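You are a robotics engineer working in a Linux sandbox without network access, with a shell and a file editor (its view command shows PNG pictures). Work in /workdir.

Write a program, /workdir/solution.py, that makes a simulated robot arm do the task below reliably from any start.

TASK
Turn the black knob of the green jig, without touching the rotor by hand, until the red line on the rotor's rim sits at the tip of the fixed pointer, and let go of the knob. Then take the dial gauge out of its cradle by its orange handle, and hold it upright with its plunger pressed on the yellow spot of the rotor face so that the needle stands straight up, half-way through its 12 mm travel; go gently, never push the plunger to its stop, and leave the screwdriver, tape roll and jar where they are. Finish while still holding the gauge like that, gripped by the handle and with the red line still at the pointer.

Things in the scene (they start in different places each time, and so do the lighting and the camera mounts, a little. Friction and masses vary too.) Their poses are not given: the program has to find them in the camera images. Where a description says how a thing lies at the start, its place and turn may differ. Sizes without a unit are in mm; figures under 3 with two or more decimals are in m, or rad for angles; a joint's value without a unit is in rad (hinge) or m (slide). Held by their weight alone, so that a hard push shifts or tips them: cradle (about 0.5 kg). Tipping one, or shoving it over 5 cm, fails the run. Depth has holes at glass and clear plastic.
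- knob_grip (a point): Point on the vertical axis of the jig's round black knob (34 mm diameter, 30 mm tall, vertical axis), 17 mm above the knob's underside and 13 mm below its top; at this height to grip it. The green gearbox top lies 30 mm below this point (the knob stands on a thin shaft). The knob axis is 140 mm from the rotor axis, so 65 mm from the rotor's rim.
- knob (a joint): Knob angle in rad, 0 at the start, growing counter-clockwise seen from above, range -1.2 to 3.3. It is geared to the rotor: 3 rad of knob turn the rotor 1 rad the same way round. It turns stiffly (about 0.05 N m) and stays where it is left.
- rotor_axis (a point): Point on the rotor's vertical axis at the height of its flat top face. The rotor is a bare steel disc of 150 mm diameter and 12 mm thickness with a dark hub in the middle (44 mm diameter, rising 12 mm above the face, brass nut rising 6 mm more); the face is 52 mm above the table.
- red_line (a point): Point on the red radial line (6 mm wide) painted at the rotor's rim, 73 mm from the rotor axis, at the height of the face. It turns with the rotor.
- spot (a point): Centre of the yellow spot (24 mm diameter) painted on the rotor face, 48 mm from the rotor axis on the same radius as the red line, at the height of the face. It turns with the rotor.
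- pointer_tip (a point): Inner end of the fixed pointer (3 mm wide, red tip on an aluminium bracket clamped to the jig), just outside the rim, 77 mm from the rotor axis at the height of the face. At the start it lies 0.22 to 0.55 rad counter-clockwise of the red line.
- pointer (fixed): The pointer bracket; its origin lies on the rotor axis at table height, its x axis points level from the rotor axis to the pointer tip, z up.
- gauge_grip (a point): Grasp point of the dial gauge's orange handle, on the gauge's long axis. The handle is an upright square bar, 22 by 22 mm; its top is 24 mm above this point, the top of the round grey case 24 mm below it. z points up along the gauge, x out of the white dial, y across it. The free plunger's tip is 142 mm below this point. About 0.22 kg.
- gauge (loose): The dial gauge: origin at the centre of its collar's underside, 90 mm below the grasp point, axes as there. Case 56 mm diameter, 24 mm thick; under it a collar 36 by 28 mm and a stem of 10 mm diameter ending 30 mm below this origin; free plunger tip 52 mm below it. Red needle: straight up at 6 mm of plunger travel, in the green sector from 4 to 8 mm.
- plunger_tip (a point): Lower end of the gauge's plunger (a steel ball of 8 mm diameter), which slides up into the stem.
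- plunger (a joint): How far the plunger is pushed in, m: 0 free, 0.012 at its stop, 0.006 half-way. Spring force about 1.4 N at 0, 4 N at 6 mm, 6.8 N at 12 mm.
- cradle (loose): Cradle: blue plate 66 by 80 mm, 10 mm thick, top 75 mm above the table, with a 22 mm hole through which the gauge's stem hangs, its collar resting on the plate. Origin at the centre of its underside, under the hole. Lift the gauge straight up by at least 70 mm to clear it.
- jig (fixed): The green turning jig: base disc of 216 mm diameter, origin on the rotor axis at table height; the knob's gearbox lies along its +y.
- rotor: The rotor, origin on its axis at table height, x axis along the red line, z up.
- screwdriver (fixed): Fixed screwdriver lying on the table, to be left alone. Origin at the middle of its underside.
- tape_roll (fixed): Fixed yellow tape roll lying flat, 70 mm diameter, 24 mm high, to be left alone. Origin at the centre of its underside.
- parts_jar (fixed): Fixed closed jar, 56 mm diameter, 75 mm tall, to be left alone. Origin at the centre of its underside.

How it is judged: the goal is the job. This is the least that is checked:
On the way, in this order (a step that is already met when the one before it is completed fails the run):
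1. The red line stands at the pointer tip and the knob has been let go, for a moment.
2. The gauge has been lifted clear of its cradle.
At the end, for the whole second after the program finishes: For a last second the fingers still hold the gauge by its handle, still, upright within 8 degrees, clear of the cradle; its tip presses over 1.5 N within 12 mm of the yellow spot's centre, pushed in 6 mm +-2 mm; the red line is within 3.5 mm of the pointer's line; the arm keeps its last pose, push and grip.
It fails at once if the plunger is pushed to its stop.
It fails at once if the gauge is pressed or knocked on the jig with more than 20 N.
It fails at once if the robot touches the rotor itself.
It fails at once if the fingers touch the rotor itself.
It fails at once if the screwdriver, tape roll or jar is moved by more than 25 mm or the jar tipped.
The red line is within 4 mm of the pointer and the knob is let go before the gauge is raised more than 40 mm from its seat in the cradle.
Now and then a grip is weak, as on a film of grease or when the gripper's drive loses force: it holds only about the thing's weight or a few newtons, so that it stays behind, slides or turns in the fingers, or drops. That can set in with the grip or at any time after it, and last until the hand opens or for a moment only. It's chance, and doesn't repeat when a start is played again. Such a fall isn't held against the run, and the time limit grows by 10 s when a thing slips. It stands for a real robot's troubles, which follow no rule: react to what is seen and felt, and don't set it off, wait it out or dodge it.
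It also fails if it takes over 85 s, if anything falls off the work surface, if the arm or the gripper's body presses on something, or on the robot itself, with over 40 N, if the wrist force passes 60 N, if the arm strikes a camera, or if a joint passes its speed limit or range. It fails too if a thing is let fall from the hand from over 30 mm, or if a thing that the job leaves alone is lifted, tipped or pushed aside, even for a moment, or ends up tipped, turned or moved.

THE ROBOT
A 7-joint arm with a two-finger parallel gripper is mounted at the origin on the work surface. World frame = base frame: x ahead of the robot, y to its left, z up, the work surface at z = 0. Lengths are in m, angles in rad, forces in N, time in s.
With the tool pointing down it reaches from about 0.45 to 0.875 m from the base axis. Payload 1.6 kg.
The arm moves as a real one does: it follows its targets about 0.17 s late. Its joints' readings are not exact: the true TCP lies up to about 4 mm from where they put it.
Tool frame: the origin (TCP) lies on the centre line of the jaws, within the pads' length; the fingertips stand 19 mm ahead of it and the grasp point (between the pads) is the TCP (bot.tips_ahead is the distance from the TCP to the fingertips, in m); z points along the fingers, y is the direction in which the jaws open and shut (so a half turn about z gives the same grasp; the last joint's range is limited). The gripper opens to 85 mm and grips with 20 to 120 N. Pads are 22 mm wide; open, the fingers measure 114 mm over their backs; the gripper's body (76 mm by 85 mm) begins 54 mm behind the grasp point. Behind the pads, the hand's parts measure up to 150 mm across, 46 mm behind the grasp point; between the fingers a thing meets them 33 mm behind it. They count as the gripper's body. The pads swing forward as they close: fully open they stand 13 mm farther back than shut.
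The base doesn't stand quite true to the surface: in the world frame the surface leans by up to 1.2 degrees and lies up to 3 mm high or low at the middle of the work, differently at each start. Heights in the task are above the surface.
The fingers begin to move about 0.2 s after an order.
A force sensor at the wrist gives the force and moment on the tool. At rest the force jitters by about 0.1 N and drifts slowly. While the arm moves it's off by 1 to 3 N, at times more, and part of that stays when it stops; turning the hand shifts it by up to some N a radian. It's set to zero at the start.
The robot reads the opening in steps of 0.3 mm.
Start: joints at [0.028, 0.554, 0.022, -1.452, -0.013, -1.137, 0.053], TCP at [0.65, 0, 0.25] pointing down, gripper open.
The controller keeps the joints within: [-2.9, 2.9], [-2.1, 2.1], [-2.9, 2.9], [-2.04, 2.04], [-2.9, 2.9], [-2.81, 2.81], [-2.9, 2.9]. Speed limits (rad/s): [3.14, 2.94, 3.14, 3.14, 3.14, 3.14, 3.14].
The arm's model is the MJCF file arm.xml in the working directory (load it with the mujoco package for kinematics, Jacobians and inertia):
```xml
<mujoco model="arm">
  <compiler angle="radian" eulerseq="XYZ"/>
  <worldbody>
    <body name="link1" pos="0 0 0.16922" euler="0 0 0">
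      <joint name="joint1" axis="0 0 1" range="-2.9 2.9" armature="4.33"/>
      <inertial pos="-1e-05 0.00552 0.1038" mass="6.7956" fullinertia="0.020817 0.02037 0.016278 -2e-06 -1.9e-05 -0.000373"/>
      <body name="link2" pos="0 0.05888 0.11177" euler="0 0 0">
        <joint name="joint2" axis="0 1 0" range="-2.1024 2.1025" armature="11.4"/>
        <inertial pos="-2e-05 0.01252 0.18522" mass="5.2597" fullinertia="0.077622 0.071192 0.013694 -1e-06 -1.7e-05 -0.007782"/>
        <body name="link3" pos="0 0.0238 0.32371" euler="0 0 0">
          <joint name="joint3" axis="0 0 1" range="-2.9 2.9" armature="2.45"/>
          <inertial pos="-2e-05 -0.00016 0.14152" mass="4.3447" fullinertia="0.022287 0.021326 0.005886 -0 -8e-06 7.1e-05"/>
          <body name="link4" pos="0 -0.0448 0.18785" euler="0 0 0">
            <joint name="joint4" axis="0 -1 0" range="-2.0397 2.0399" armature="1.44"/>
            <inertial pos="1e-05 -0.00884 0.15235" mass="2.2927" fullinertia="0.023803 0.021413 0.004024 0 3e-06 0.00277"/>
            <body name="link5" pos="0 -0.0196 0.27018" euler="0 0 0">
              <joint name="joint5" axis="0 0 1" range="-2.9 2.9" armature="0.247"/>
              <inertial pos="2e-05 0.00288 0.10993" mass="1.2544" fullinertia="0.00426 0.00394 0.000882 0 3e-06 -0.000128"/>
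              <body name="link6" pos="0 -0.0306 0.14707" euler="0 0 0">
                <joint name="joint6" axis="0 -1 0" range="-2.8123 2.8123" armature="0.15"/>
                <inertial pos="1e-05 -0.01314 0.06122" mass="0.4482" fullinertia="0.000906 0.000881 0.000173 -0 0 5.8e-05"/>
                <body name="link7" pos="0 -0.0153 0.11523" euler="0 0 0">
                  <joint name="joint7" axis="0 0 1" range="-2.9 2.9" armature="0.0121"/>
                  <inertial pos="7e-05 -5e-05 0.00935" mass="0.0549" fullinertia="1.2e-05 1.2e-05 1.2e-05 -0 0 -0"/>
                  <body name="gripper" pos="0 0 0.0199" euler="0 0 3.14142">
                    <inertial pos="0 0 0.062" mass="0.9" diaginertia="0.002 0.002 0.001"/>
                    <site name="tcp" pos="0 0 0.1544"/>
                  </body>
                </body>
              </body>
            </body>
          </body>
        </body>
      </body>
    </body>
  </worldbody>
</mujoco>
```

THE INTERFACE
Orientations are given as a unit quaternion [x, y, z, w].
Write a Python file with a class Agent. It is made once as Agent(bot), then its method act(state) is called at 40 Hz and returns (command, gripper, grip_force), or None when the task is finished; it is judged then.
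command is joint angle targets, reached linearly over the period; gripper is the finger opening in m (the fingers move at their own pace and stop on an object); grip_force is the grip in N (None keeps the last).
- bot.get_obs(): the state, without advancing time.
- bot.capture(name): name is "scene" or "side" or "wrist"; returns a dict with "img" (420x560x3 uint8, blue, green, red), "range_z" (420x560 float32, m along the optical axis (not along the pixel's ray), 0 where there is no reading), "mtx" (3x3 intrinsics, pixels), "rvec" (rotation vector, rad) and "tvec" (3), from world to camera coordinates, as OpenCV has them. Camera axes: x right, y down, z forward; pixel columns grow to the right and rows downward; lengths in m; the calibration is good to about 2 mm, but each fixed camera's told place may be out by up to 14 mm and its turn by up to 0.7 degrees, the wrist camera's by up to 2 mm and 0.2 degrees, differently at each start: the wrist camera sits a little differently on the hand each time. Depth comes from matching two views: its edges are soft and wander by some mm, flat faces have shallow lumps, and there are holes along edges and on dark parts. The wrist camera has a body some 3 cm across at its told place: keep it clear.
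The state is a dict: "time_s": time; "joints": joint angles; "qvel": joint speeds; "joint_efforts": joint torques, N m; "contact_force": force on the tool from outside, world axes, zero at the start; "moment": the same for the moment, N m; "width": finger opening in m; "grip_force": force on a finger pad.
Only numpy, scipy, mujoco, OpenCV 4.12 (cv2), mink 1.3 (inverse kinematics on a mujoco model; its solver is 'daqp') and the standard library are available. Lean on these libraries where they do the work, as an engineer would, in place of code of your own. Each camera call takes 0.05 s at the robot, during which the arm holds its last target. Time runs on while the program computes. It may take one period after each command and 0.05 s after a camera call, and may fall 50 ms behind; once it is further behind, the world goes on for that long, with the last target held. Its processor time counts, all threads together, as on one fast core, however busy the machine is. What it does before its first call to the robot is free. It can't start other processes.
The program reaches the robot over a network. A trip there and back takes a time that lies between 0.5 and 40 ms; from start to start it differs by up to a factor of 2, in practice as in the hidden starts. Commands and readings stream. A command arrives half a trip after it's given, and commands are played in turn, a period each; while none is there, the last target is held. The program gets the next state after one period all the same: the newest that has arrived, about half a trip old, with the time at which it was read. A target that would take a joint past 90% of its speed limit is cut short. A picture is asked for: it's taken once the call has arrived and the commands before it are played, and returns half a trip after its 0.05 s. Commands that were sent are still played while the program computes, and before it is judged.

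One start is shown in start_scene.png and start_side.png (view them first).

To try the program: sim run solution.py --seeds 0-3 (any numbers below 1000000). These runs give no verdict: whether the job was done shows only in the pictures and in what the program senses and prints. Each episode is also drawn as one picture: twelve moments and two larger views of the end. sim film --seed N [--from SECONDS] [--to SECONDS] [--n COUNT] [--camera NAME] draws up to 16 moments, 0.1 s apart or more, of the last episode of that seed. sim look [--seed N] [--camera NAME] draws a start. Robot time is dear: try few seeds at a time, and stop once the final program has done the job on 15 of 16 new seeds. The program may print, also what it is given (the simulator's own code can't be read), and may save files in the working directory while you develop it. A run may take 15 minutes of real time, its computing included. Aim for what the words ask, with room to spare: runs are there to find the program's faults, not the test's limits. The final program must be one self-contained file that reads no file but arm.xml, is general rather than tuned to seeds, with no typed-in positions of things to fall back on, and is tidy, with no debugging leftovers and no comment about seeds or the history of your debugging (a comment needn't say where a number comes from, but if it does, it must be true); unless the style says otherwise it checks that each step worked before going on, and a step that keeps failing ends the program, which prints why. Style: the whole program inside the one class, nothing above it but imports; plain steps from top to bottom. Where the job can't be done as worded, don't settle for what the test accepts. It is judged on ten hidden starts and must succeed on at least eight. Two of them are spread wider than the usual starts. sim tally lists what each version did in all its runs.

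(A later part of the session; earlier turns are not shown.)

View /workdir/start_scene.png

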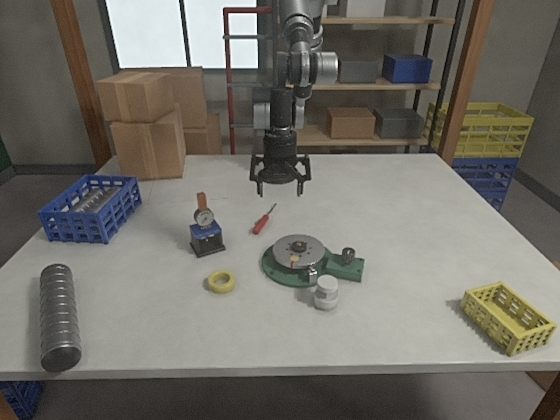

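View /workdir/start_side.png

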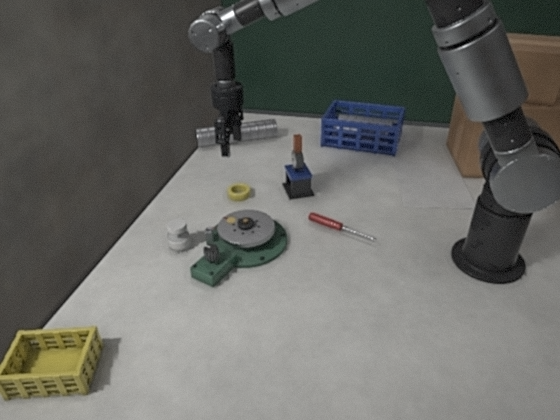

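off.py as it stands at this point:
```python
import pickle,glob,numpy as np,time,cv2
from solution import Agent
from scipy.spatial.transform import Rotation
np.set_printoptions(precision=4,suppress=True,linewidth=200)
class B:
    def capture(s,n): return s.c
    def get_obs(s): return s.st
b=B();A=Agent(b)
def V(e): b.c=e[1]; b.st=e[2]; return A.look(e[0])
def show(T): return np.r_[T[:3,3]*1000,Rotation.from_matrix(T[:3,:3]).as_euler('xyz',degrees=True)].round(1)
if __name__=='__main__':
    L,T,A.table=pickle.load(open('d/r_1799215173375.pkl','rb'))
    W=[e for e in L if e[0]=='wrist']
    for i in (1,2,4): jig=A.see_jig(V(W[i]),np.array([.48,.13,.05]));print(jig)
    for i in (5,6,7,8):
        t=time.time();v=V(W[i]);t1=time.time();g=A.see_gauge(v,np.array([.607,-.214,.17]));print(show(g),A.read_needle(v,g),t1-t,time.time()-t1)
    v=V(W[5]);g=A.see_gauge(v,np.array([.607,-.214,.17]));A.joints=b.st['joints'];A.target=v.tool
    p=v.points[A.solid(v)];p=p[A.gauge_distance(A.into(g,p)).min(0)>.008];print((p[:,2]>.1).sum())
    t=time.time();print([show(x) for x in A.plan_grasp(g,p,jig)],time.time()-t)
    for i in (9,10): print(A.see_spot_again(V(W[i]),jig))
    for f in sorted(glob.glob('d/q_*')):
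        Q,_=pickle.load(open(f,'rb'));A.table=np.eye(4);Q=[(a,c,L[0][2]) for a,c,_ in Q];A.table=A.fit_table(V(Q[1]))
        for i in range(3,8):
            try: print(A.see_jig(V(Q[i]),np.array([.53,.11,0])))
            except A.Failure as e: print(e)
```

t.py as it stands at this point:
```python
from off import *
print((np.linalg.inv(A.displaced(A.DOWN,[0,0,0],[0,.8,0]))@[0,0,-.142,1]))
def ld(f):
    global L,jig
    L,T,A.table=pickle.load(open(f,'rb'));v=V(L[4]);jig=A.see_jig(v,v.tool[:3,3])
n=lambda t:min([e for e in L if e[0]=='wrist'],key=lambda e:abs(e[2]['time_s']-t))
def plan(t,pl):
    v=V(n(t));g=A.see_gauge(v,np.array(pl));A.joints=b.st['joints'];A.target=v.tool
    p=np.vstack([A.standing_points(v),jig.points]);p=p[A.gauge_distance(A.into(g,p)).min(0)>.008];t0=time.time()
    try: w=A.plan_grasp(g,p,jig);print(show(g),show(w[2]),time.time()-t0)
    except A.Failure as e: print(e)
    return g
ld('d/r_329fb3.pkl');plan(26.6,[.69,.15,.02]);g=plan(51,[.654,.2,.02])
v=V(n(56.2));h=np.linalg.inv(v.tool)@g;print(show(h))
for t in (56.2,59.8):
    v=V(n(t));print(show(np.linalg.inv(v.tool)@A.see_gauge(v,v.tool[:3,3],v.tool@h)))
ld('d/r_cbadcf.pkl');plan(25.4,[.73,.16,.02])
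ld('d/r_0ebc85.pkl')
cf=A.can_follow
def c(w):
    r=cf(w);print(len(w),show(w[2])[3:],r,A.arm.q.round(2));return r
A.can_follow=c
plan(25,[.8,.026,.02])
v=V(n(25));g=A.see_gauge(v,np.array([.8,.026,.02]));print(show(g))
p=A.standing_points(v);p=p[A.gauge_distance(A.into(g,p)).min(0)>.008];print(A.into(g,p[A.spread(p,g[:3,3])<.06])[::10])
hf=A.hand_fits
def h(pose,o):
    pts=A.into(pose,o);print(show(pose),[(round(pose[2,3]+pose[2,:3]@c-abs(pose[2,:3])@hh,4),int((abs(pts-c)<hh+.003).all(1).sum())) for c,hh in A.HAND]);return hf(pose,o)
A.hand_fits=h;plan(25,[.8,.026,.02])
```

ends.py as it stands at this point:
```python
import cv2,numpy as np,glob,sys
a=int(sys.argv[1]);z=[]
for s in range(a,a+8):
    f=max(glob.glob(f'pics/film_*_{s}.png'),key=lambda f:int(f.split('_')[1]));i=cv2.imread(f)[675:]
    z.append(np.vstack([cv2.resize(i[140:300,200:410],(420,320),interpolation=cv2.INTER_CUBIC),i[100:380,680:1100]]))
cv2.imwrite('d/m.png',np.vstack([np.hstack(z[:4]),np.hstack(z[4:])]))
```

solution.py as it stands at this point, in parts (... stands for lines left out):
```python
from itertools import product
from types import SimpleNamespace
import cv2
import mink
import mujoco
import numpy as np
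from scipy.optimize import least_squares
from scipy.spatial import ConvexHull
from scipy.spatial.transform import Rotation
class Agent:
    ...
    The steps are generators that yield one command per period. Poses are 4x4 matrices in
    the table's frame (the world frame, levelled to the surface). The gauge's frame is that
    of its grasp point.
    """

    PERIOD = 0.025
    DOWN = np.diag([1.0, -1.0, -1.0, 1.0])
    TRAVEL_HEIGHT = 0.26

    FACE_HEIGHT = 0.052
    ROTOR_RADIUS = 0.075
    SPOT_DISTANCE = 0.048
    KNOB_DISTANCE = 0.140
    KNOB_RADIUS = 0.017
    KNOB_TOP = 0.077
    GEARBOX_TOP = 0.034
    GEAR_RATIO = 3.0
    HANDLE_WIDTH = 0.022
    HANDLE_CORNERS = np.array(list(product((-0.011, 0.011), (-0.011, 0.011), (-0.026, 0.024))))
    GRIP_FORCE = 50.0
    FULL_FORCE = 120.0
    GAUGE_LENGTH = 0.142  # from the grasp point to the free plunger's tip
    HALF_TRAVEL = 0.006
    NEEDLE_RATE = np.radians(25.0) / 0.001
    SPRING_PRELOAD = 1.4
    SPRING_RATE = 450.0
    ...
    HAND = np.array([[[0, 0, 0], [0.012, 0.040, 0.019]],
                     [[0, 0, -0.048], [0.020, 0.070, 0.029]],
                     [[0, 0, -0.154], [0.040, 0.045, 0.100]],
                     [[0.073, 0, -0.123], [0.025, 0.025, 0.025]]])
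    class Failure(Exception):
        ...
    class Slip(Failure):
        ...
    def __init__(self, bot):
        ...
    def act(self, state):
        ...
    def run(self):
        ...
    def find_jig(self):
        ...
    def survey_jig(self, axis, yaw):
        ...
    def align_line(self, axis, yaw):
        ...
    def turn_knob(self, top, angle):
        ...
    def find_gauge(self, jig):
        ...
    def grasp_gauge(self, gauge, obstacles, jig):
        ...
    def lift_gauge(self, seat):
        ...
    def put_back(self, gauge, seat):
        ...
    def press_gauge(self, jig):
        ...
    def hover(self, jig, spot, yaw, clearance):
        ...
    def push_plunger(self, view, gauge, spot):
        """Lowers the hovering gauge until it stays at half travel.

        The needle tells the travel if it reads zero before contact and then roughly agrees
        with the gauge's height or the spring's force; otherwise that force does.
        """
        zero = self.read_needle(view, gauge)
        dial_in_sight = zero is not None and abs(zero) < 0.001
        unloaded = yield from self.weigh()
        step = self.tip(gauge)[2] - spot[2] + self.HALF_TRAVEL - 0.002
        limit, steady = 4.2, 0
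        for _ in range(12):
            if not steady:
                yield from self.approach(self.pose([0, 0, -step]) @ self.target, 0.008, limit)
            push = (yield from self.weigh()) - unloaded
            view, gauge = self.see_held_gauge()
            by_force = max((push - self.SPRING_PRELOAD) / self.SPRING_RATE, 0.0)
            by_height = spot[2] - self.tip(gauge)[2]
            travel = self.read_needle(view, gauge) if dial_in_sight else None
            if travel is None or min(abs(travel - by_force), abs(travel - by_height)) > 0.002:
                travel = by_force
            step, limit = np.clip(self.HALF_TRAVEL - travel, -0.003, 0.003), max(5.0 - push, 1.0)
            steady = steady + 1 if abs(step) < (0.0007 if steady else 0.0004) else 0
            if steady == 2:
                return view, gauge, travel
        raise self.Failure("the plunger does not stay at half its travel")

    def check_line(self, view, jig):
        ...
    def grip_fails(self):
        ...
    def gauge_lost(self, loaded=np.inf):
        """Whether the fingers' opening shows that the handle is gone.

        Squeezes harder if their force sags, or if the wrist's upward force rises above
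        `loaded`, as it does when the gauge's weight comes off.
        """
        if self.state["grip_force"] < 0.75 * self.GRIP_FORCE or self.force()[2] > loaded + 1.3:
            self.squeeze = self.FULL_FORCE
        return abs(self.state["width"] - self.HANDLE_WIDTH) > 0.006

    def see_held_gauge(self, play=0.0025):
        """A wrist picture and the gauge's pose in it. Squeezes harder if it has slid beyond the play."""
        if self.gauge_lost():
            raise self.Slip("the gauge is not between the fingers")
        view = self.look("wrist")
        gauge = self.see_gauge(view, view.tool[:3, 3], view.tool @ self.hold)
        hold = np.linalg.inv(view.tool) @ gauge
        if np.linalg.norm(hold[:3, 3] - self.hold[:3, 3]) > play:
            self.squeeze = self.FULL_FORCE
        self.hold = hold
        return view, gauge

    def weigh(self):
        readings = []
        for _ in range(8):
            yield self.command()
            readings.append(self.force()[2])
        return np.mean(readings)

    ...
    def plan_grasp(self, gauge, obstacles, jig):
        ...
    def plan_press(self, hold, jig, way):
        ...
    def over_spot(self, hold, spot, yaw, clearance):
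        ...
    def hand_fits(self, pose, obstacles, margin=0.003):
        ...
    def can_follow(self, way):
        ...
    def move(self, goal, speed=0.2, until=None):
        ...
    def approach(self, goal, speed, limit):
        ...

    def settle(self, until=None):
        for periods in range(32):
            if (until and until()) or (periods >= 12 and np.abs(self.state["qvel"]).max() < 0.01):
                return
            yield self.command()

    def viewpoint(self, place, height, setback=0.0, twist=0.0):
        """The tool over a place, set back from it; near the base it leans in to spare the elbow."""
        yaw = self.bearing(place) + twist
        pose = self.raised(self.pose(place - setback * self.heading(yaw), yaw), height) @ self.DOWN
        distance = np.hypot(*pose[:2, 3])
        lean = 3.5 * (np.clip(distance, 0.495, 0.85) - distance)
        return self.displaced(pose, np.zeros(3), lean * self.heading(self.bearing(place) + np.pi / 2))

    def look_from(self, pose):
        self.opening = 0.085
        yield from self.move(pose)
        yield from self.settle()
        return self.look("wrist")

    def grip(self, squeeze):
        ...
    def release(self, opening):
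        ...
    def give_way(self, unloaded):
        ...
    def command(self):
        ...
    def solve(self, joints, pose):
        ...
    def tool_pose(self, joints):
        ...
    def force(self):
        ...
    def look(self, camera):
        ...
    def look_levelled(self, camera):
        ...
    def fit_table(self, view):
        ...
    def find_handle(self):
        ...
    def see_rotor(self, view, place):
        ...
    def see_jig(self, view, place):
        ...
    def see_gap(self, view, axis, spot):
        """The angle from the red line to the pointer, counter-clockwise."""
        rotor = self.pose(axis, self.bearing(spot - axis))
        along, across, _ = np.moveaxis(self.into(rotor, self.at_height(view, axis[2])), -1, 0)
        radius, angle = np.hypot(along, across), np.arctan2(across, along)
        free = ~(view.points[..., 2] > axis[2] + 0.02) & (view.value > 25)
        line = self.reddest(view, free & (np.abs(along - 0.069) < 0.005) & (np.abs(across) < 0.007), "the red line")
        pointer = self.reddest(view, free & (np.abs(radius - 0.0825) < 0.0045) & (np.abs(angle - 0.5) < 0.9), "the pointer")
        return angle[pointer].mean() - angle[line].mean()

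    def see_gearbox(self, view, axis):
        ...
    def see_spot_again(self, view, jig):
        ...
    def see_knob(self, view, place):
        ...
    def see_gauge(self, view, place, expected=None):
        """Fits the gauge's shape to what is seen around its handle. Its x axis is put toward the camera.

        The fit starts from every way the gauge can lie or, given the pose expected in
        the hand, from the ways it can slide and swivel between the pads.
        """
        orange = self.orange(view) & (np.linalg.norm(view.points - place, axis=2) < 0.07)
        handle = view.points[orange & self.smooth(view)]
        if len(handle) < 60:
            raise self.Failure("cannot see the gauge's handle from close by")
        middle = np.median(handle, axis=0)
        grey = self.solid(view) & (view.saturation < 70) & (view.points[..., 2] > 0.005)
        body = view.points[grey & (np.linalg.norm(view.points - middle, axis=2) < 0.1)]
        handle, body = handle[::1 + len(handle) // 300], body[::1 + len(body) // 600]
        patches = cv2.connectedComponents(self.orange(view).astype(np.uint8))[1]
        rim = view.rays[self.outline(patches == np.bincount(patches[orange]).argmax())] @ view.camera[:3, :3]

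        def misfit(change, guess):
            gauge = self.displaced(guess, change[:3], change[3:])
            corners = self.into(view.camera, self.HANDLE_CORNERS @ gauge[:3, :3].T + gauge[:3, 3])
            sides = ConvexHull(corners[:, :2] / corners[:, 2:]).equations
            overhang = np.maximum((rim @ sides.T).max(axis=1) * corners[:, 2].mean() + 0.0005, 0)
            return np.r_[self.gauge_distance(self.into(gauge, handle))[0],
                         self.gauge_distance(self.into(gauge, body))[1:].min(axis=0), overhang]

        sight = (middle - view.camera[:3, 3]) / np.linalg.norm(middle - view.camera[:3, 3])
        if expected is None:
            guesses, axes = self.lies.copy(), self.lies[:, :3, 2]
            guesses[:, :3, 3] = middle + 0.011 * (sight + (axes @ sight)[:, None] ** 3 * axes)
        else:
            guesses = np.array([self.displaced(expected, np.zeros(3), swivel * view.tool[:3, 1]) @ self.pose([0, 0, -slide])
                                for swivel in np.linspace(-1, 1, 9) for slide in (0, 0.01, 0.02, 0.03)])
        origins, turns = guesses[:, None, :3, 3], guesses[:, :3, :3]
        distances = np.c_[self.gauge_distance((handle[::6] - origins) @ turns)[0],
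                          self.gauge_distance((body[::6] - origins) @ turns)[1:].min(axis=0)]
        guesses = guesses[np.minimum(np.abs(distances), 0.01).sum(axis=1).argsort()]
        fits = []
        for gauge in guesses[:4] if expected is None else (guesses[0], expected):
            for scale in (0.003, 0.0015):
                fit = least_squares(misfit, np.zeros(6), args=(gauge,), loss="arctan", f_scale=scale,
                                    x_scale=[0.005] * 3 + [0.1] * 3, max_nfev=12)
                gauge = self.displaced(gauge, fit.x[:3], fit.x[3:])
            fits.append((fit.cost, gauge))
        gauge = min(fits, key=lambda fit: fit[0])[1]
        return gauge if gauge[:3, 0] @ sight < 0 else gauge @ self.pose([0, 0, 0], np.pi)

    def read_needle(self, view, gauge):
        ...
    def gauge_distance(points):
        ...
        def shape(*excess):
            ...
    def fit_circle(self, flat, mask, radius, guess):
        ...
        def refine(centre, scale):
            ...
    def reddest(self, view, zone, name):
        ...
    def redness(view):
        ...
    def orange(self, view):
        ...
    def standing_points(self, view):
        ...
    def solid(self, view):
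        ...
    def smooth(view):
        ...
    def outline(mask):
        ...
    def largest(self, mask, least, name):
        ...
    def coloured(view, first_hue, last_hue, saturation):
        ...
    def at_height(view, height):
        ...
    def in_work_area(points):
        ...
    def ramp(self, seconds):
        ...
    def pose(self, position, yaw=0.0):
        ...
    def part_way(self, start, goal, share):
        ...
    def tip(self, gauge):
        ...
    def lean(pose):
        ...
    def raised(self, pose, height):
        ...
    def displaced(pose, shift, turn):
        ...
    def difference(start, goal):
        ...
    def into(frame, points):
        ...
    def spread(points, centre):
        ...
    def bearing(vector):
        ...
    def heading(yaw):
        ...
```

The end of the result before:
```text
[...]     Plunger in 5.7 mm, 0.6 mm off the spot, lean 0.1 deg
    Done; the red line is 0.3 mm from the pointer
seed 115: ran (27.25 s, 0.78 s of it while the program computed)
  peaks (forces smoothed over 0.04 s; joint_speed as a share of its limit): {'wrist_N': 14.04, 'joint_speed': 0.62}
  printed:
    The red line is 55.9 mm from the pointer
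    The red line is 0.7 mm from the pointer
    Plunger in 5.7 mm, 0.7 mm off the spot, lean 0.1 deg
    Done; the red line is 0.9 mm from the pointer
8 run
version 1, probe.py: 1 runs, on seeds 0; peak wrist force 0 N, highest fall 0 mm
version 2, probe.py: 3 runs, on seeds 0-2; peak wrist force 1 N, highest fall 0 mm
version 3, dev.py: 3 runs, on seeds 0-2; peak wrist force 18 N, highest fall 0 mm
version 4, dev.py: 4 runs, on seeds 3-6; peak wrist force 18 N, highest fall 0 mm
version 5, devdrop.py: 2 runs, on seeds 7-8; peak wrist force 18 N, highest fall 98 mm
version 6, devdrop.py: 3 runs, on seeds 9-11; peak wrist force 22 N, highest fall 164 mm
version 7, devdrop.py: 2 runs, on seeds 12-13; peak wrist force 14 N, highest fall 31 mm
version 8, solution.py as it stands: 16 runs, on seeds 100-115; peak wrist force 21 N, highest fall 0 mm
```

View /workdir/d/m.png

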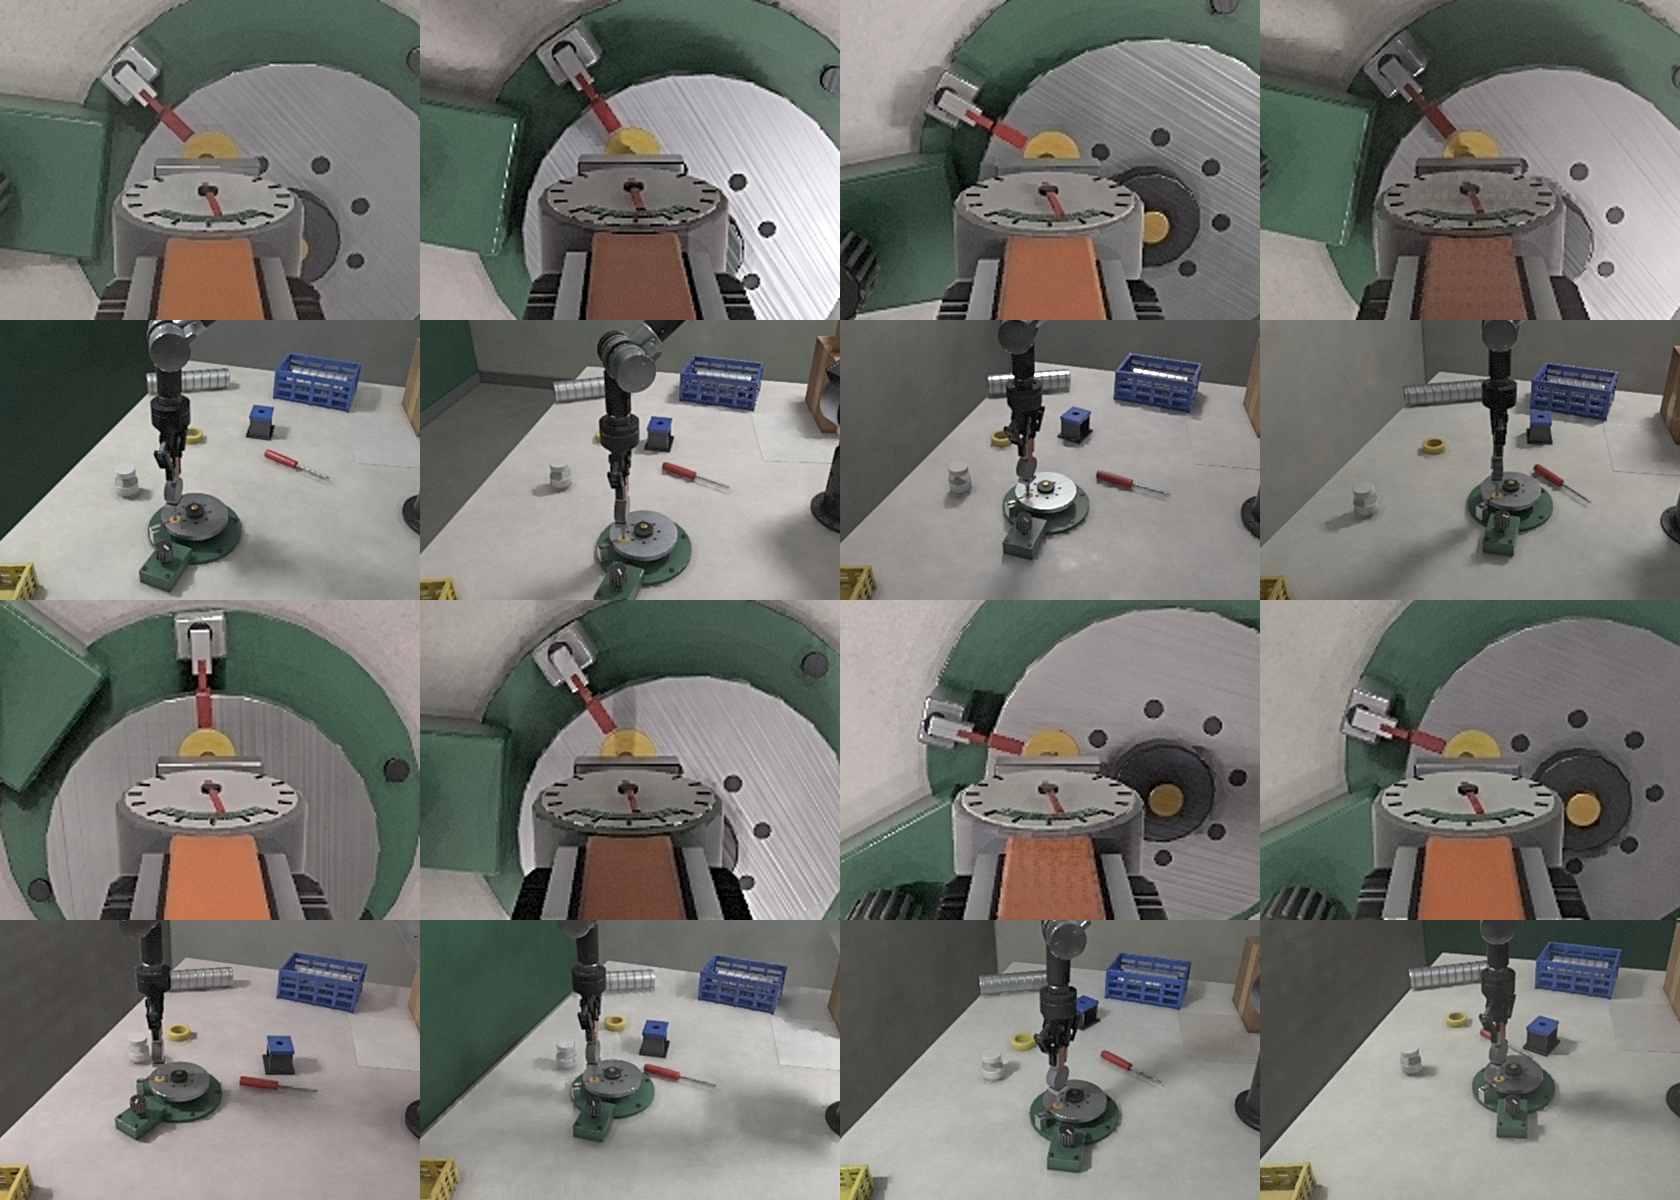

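```bash
cd /workdir; p=$(sim film --seed 111 --from 2.6 --to 4.6 --n 6 --camera wrist | grep -o '/workdir.*png'); cp $p d/m.png
```

View /workdir/d/m.png

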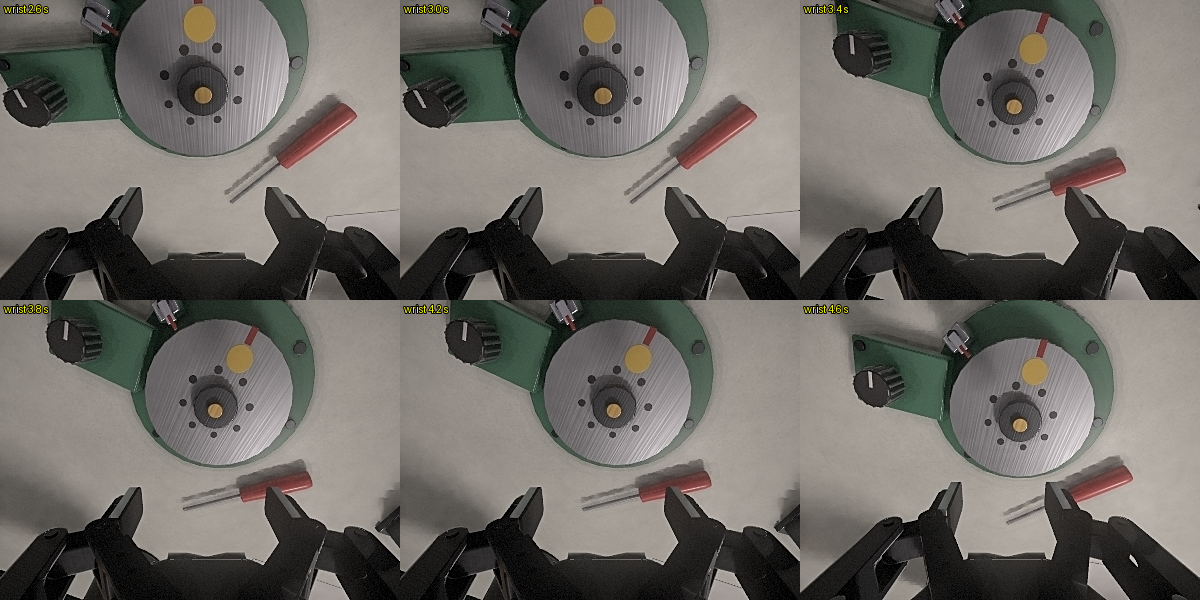

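```bash
cd /workdir; cp solution.py v8.py; python - <<'E'
s=open('solution.py').read()
def rep(a,b):
    global s
    assert s.count(a)==1,a
    s=s.replace(a,b)
i=s.index("    def viewpoint");j=s.index("    def look_from")
s=s[:i]+'''    def viewpoint(self, place, height, setback=0.0, twist=0.0):
        """The tool over a place, set back from it, and swung about it as far as the arm's reach demands."""
        yaw = self.bearing(place) + twist
        offset = [0, 0, height - place[2]] - setback * self.heading(yaw)
        distance = np.hypot(*(place + offset)[:2])
        lean = (np.clip(distance, 0.495, 0.85) - distance) / (offset[2] + self.WRIST_LENGTH)
        pivot = self.displaced(np.eye(4), place, lean * self.heading(self.bearing(place) + np.pi / 2))
        return pivot @ self.pose(offset, yaw) @ self.DOWN

'''+s[j:]
rep("    TRAVEL_HEIGHT = 0.26\n","    TRAVEL_HEIGHT = 0.26\n    WRIST_LENGTH = 0.29  # from the sixth joint to the TCP\n")
rep("        for _ in range(12):\n            if not steady","        for tries in range(12):\n            if not steady")
rep("            steady = steady + 1 if abs(step) < (0.0007 if steady else 0.0004) else 0\n","""            tolerance = 0.00015 if dial_in_sight and tries < 4 else 0.0004
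            steady = steady + 1 if abs(step) < tolerance + 0.0003 * steady else 0
""")
rep('''        if self.state["grip_force"] < 0.75 * self.GRIP_FORCE or self.force()[2] > loaded + 1.3:
            self.squeeze = self.FULL_FORCE
''','''        if self.state["grip_force"] < 0.75 * self.GRIP_FORCE:
            self.tighten("the fingers' force has sagged")
        elif self.force()[2] > loaded + 1.3:
            self.tighten("the load on the wrist has lightened")
''')
rep('''> play:
            self.squeeze = self.FULL_FORCE
''','''> play:
            self.tighten("the gauge has slid")
''')
rep("    def weigh(",'''    def tighten(self, why):
        if self.squeeze < self.FULL_FORCE:
            print(f"Gripping harder: {why}")
        self.squeeze = self.FULL_FORCE

    def weigh(''')
rep('''        pointer = self.reddest(view, free & (np.abs(radius - 0.0825) < 0.0045) & (np.abs(angle - 0.5) < 0.9), "the pointer")''','''        outside_rim = (np.abs(radius - 0.0825) < 0.0045) & (np.abs(angle - 0.5) < 0.9)
        pointer = self.reddest(view, free & outside_rim, "the pointer")''')
rep("view.tool[:3, 1]) @ self.pose([0, 0, -slide])","view.tool[:3, 1])\n                                @ self.pose([0, 0, -slide])")
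open('solution.py','w').write(s)
E
cat > t.py <<'E'
from off import *
from types import SimpleNamespace as N
# kinematic dry run over wide layouts
rng=np.random.default_rng(0);bad=0
for k in range(150):
    ax=rng.uniform(.42,.76)*A.heading(rng.uniform(0,.55))+[0,0,.052];jy=rng.uniform(-.7,.9);kn=ax+.14*A.heading(jy+np.pi/2)+[0,0,.025]
    if not .46<np.hypot(*kn[:2])<.86: continue
    g=A.pose(rng.uniform(.45,.8)*A.heading(rng.uniform(-.7,-.2))+[0,0,.165],rng.uniform(-.9,.8));an=rng.uniform(1,3.2)
    A.joints=np.array([0.028,0.554,0.022,-1.452,-0.013,-1.137,0.053]);A.target=A.tool_pose(A.joints);y=A.bearing(kn)
    tw=jy-A.bearing(ax);errs=[]
    def go(p):
        for _ in A.move(p,.3):pass
        for _ in range(8):A.command()
        errs.append(np.linalg.norm(A.difference(A.tool_pose(A.joints),p),axis=1))
    for p in [A.viewpoint(ax,.24,.045),A.viewpoint(ax,.14,.045,tw)]+[A.pose(kn-[0,0,.011],y+a*an)@A.DOWN for a in (-.5,0,.5)]+[A.viewpoint(ax,.14,.045,tw)]: go(p)
    go(A.raised(A.target,.26));go(A.viewpoint(g[:3,3],.26));e=np.max(errs,0)
    try: w=A.plan_grasp(g,np.zeros((1,3)),N(spot=ax+.048*A.heading(jy+.7)));r=show(A.DOWN@np.linalg.inv(w[2])@g)[3:]
    except A.Failure as x: r=np.array([999])
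    if e[0]>.002 or e[1]>.03 or abs(r).max()>1: print('r jig %.3f knob %.3f gauge %.3f'%(np.hypot(*ax[:2]),np.hypot(*kn[:2]),np.hypot(*g[:2,3])),e,np.argmax(errs,0),r)
E
python t.py; sim run solution.py --seeds 111
```

```text
seed 111: ran (31.11 s, 0.88 s of it while the program computed)
  peaks (forces smoothed over 0.04 s; joint_speed as a share of its limit): {'wrist_N': 17.35, 'joint_speed': 0.61}
  printed:
    The red line is 69.8 mm from the pointer
    The red line is 0.7 mm from the pointer
    Gripping harder: the load on the wrist has lightened
    Plunger in 5.9 mm, 0.4 mm off the spot, lean 0.2 deg
    Done; the red line is 1.0 mm from the pointer
seed 111 drawn, picture: /workdir/pics/film_35_111.png
1 run
```

```bash
cd /workdir; sim run solution.py --seeds 200-207 | grep -v drawn | sed 's/peaks.*limit)://'; python ends.py 200
```

View /workdir/d/m.png

```text
seed 200: ran (28.26 s, 0.92 s of it while the program computed)
   {'wrist_N': 16.6, 'joint_speed': 0.51}
  printed:
    The red line is 55.5 mm from the pointer
    The red line is 0.4 mm from the pointer
    Plunger in 6.0 mm, 0.3 mm off the spot, lean 0.1 deg
    Done; the red line is 0.7 mm from the pointer
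seed 201: ran (29.31 s, 0.89 s of it while the program computed)
   {'wrist_N': 18.49, 'joint_speed': 0.57}
  printed:
    The red line is 59.3 mm from the pointer
    The red line is 0.7 mm from the pointer
    Gripping harder: the load on the wrist has lightened
    Plunger in 6.0 mm, 0.3 mm off the spot, lean 0.1 deg
    Done; the red line is 0.7 mm from the pointer
seed 202: ran (31.0 s, 0.91 s of it while the program computed)
   {'wrist_N': 17.38, 'joint_speed': 0.58}
  printed:
    The red line is 66.8 mm from the pointer
    The red line is 0.5 mm from the pointer
    Gripping harder: the load on the wrist has lightened
    Plunger in 6.0 mm, 0.4 mm off the spot, lean 0.1 deg
    Done; the red line is 0.7 mm from the pointer
seed 203: ran (30.26 s, 0.85 s of it while the program computed)
   {'wrist_N': 17.61, 'joint_speed': 0.51}
  printed:
    The red line is 56.7 mm from the pointer
    The red line is 0.7 mm from the pointer
    Plunger in 5.9 mm, 0.6 mm off the spot, lean 0.1 deg
    Done; the red line is 0.9 mm from the pointer
seed 204: ran (29.36 s, 0.83 s of it while the program computed)
   {'wrist_N': 15.91, 'joint_speed': 0.51}
  printed:
    The red line is 52.7 mm from the pointer
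    The red line is 0.7 mm from the pointer
    Plunger in 5.9 mm, 0.8 mm off the spot, lean 0.2 deg
    Done; the red line is 0.7 mm from the pointer
seed 205: ran (28.62 s, 0.76 s of it while the program computed)
   {'wrist_N': 16.71, 'joint_speed': 0.5}
  printed:
    The red line is 48.5 mm from the pointer
    The red line is 0.4 mm from the pointer
    Gripping harder: the load on the wrist has lightened
    Plunger in 6.0 mm, 0.3 mm off the spot, lean 0.1 deg
    Done; the red line is 0.6 mm from the pointer
seed 206: ran (29.99 s, 0.98 s of it while the program computed)
   {'wrist_N': 16.59, 'joint_speed': 0.55}
  printed:
    The red line is 67.3 mm from the pointer
    The red line is 0.5 mm from the pointer
    Gripping harder: the load on the wrist has lightened
    Plunger in 5.9 mm, 0.1 mm off the spot, lean 0.1 deg
    Done; the red line is 0.7 mm from the pointer
seed 207: ran (29.24 s, 0.92 s of it while the program computed)
   {'wrist_N': 18.6, 'joint_speed': 0.5}
  printed:
    The red line is 53.1 mm from the pointer
    The red line is 0.4 mm from the pointer
    Gripping harder: the load on the wrist has lightened
    Plunger in 6.0 mm, 0.9 mm off the spot, lean 0.2 deg
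    Done; the red line is 0.6 mm from the pointer
8 run
```

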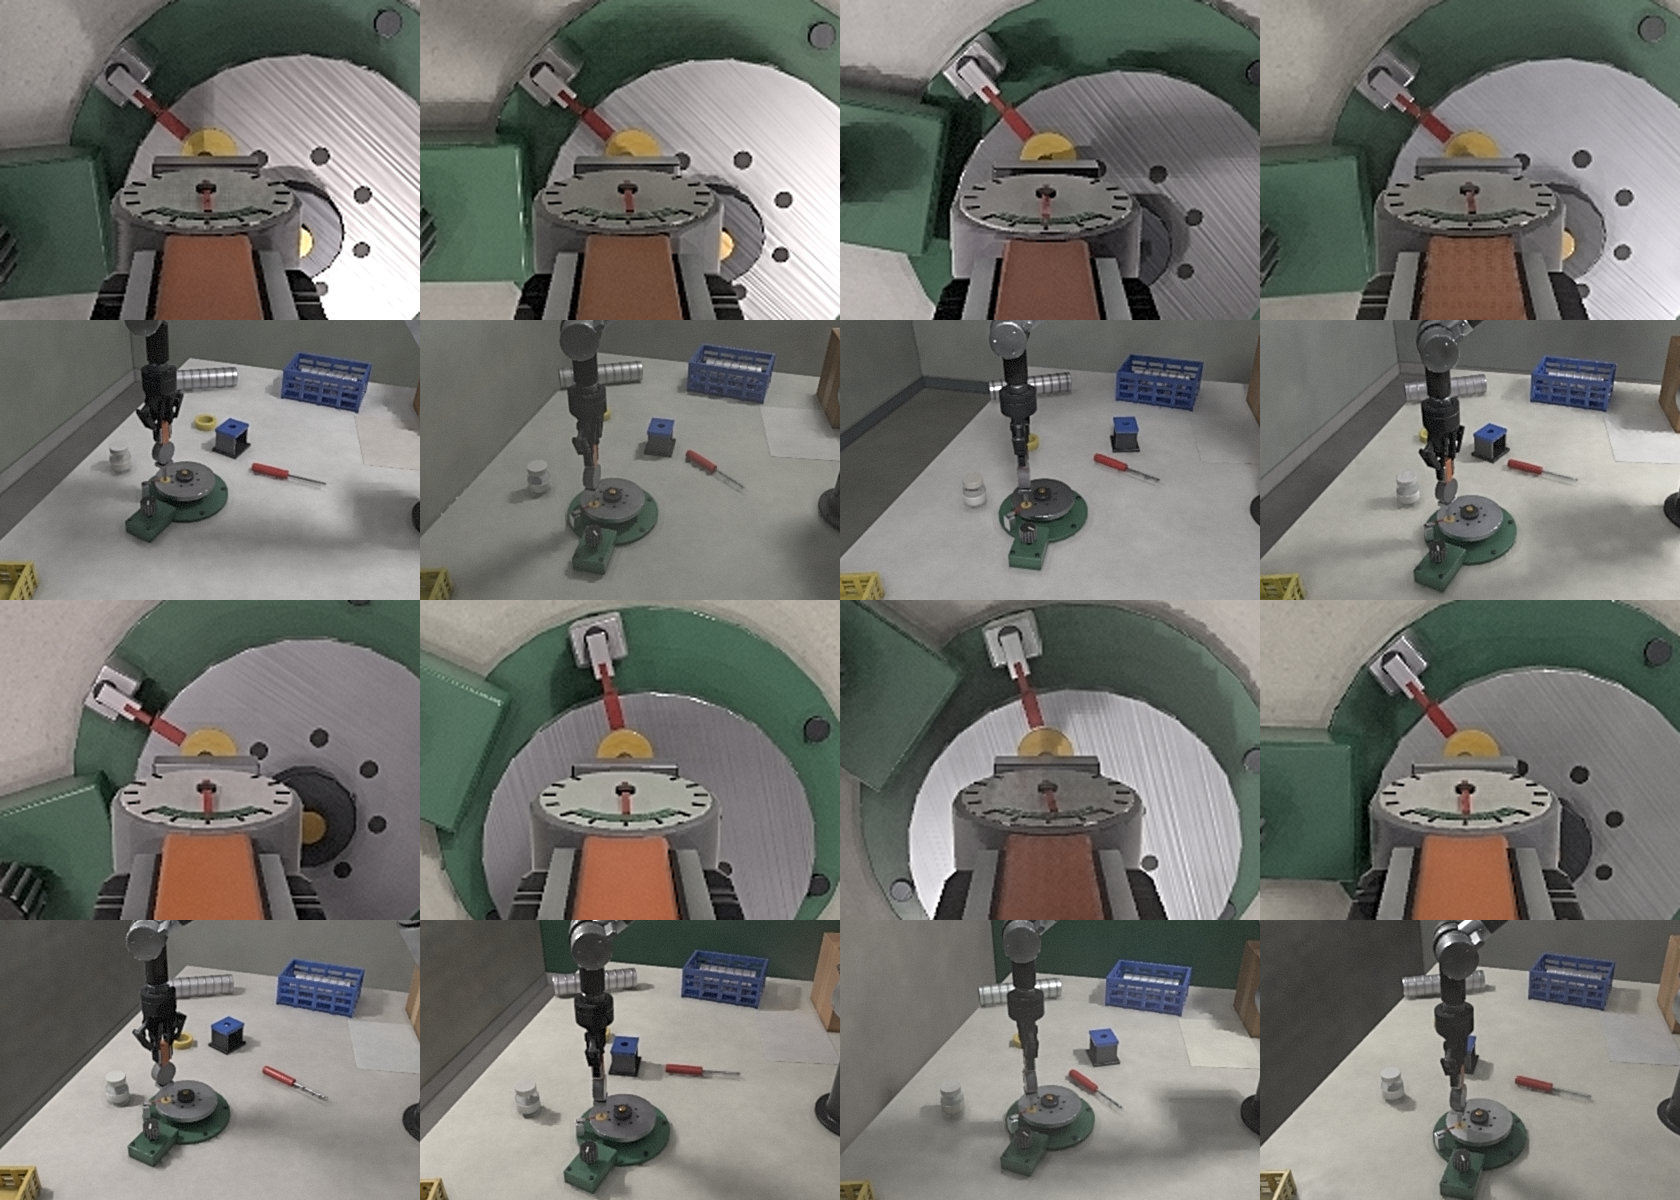

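```bash
cd /workdir; sim run solution.py --seeds 208-215 | grep -v drawn | sed 's/peaks.*limit)://'; python ends.py 208; sim tally | tail -2; grep -n -i "seed\|debug\|pickle" solution.py
```

View /workdir/d/m.png

```text
seed 208: ran (34.71 s, 0.97 s of it while the program computed)
   {'wrist_N': 15.37, 'joint_speed': 0.59}
  printed:
    The red line is 68.7 mm from the pointer
    The red line is 1.3 mm from the pointer
    The red line is 0.1 mm from the pointer
    Gripping harder: the load on the wrist has lightened
    Plunger in 6.0 mm, 0.7 mm off the spot, lean 0.2 deg
    Done; the red line is 0.2 mm from the pointer
seed 209: ran (30.32 s, 0.87 s of it while the program computed)
   {'wrist_N': 17.62, 'joint_speed': 0.51}
  printed:
    The red line is 63.5 mm from the pointer
    The red line is 0.7 mm from the pointer
    Plunger in 6.0 mm, 0.3 mm off the spot, lean 0.0 deg
    Done; the red line is 0.9 mm from the pointer
seed 210: ran (37.46 s, 1.25 s of it while the program computed)
   {'wrist_N': 8.99, 'joint_speed': 0.56}
  printed:
    The red line is 57.7 mm from the pointer
    The red line is 0.2 mm from the pointer
    Gripping harder: the fingers' force has sagged
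    Trying again: the grip on the gauge was weak
    Gripping harder: the load on the wrist has lightened
    Plunger in 6.0 mm, 0.3 mm off the spot, lean 0.1 deg
    Done; the red line is 0.2 mm from the pointer
seed 211: ran (29.16 s, 0.97 s of it while the program computed)
   {'wrist_N': 15.55, 'joint_speed': 0.58}
  printed:
    The red line is 60.3 mm from the pointer
    The red line is 0.3 mm from the pointer
    Plunger in 6.0 mm, 0.1 mm off the spot, lean 0.1 deg
    Done; the red line is 0.3 mm from the pointer
seed 212: ran (29.0 s, 0.92 s of it while the program computed)
   {'wrist_N': 19.68, 'joint_speed': 0.6}
  printed:
    The red line is 61.6 mm from the pointer
    The red line is 0.7 mm from the pointer
    Gripping harder: the load on the wrist has lightened
    Plunger in 6.0 mm, 0.4 mm off the spot, lean 0.1 deg
    Done; the red line is 0.3 mm from the pointer
seed 213: ran (30.3 s, 1.07 s of it while the program computed)
   {'wrist_N': 16.86, 'joint_speed': 0.5}
  printed:
    The red line is 48.2 mm from the pointer
    The red line is 0.5 mm from the pointer
    Gripping harder: the load on the wrist has lightened
    Plunger in 6.0 mm, 0.4 mm off the spot, lean 0.1 deg
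    Done; the red line is 0.7 mm from the pointer
seed 214: ran (29.08 s, 0.88 s of it while the program computed)
   {'wrist_N': 9.24, 'joint_speed': 0.52}
  printed:
    The red line is 46.5 mm from the pointer
    The red line is 0.4 mm from the pointer
    Gripping harder: the load on the wrist has lightened
    Plunger in 5.9 mm, 0.4 mm off the spot, lean 0.1 deg
    Done; the red line is 0.8 mm from the pointer
seed 215: ran (28.63 s, 0.92 s of it while the program computed)
   {'wrist_N': 20.9, 'joint_speed': 0.61}
  printed:
    The red line is 60.5 mm from the pointer
    The red line is 0.3 mm from the pointer
    Gripping harder: the load on the wrist has lightened
    Plunger in 6.0 mm, 0.3 mm off the spot, lean 0.0 deg
    Done; the red line is 0.3 mm from the pointer
8 run
version 8, solution.py: 16 runs, on seeds 100-115; peak wrist force 21 N, highest fall 0 mm
version 9, solution.py as it stands: 17 runs, on seeds 111,200-215; peak wrist force 21 N, highest fall 0 mm
```

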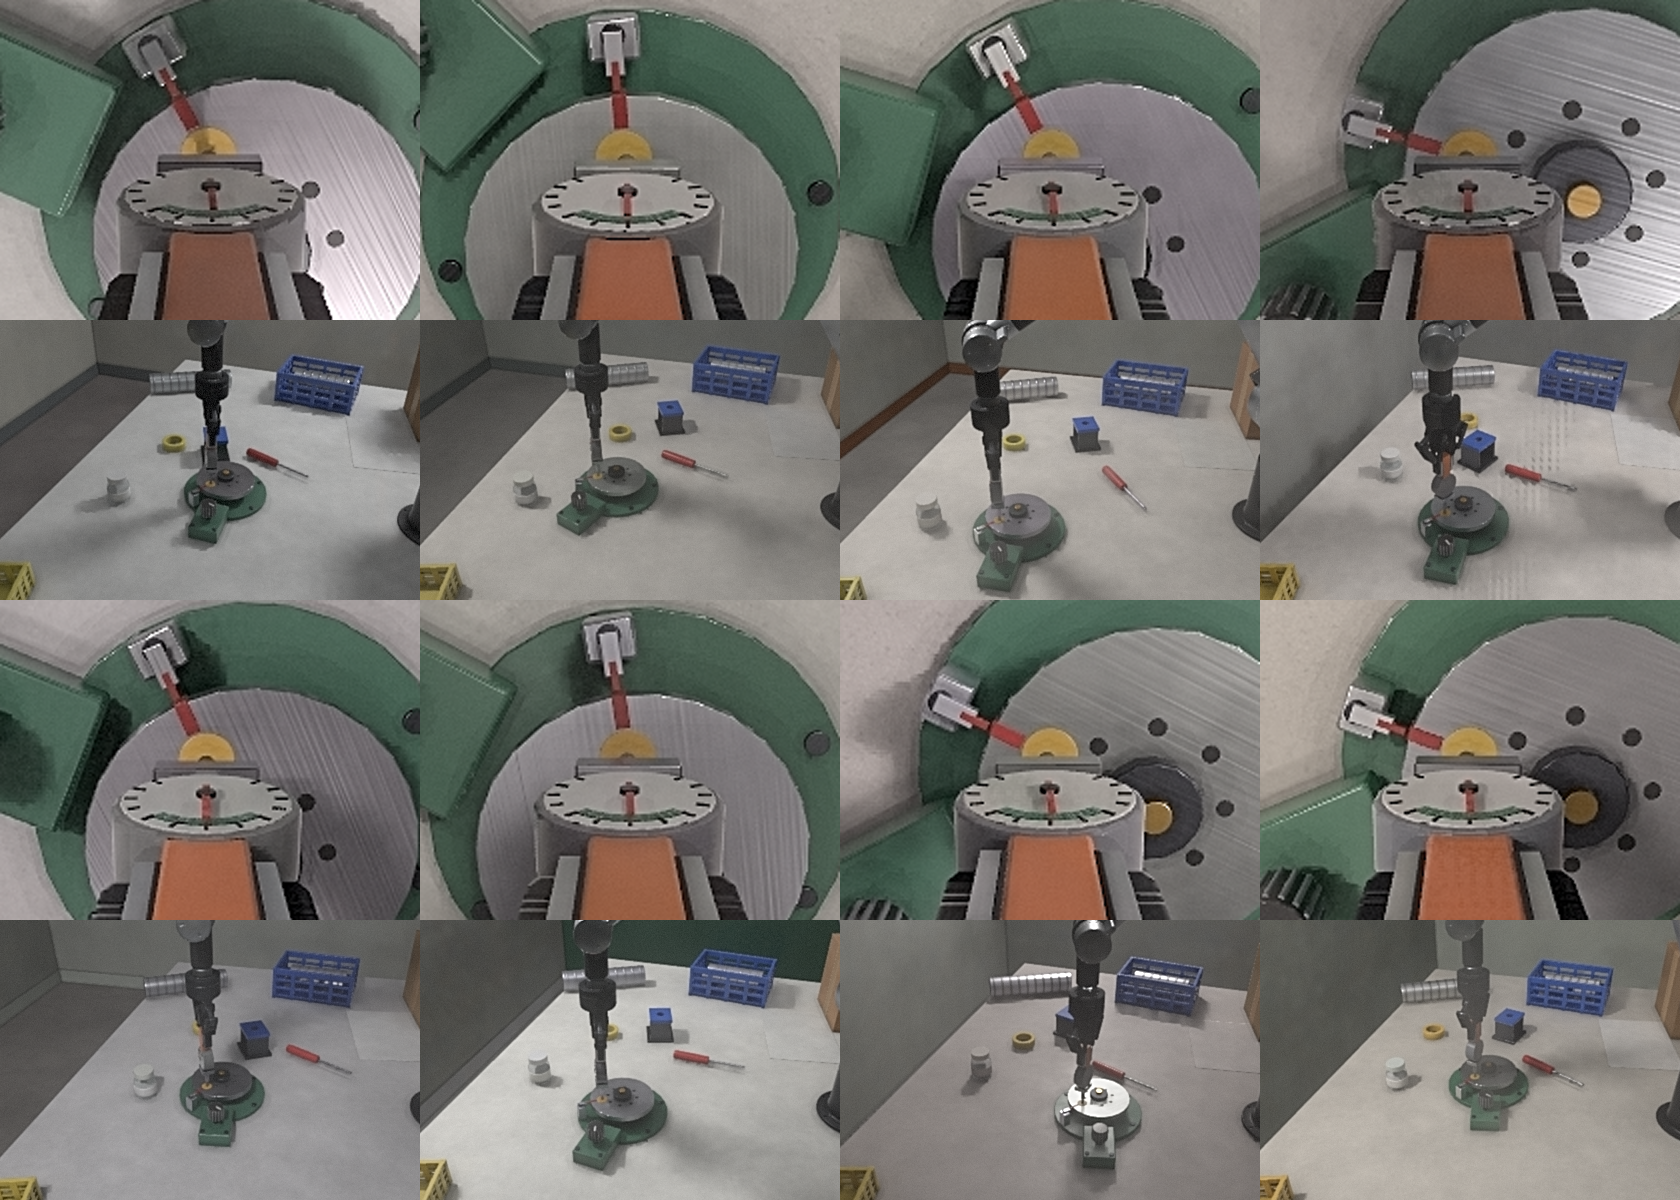

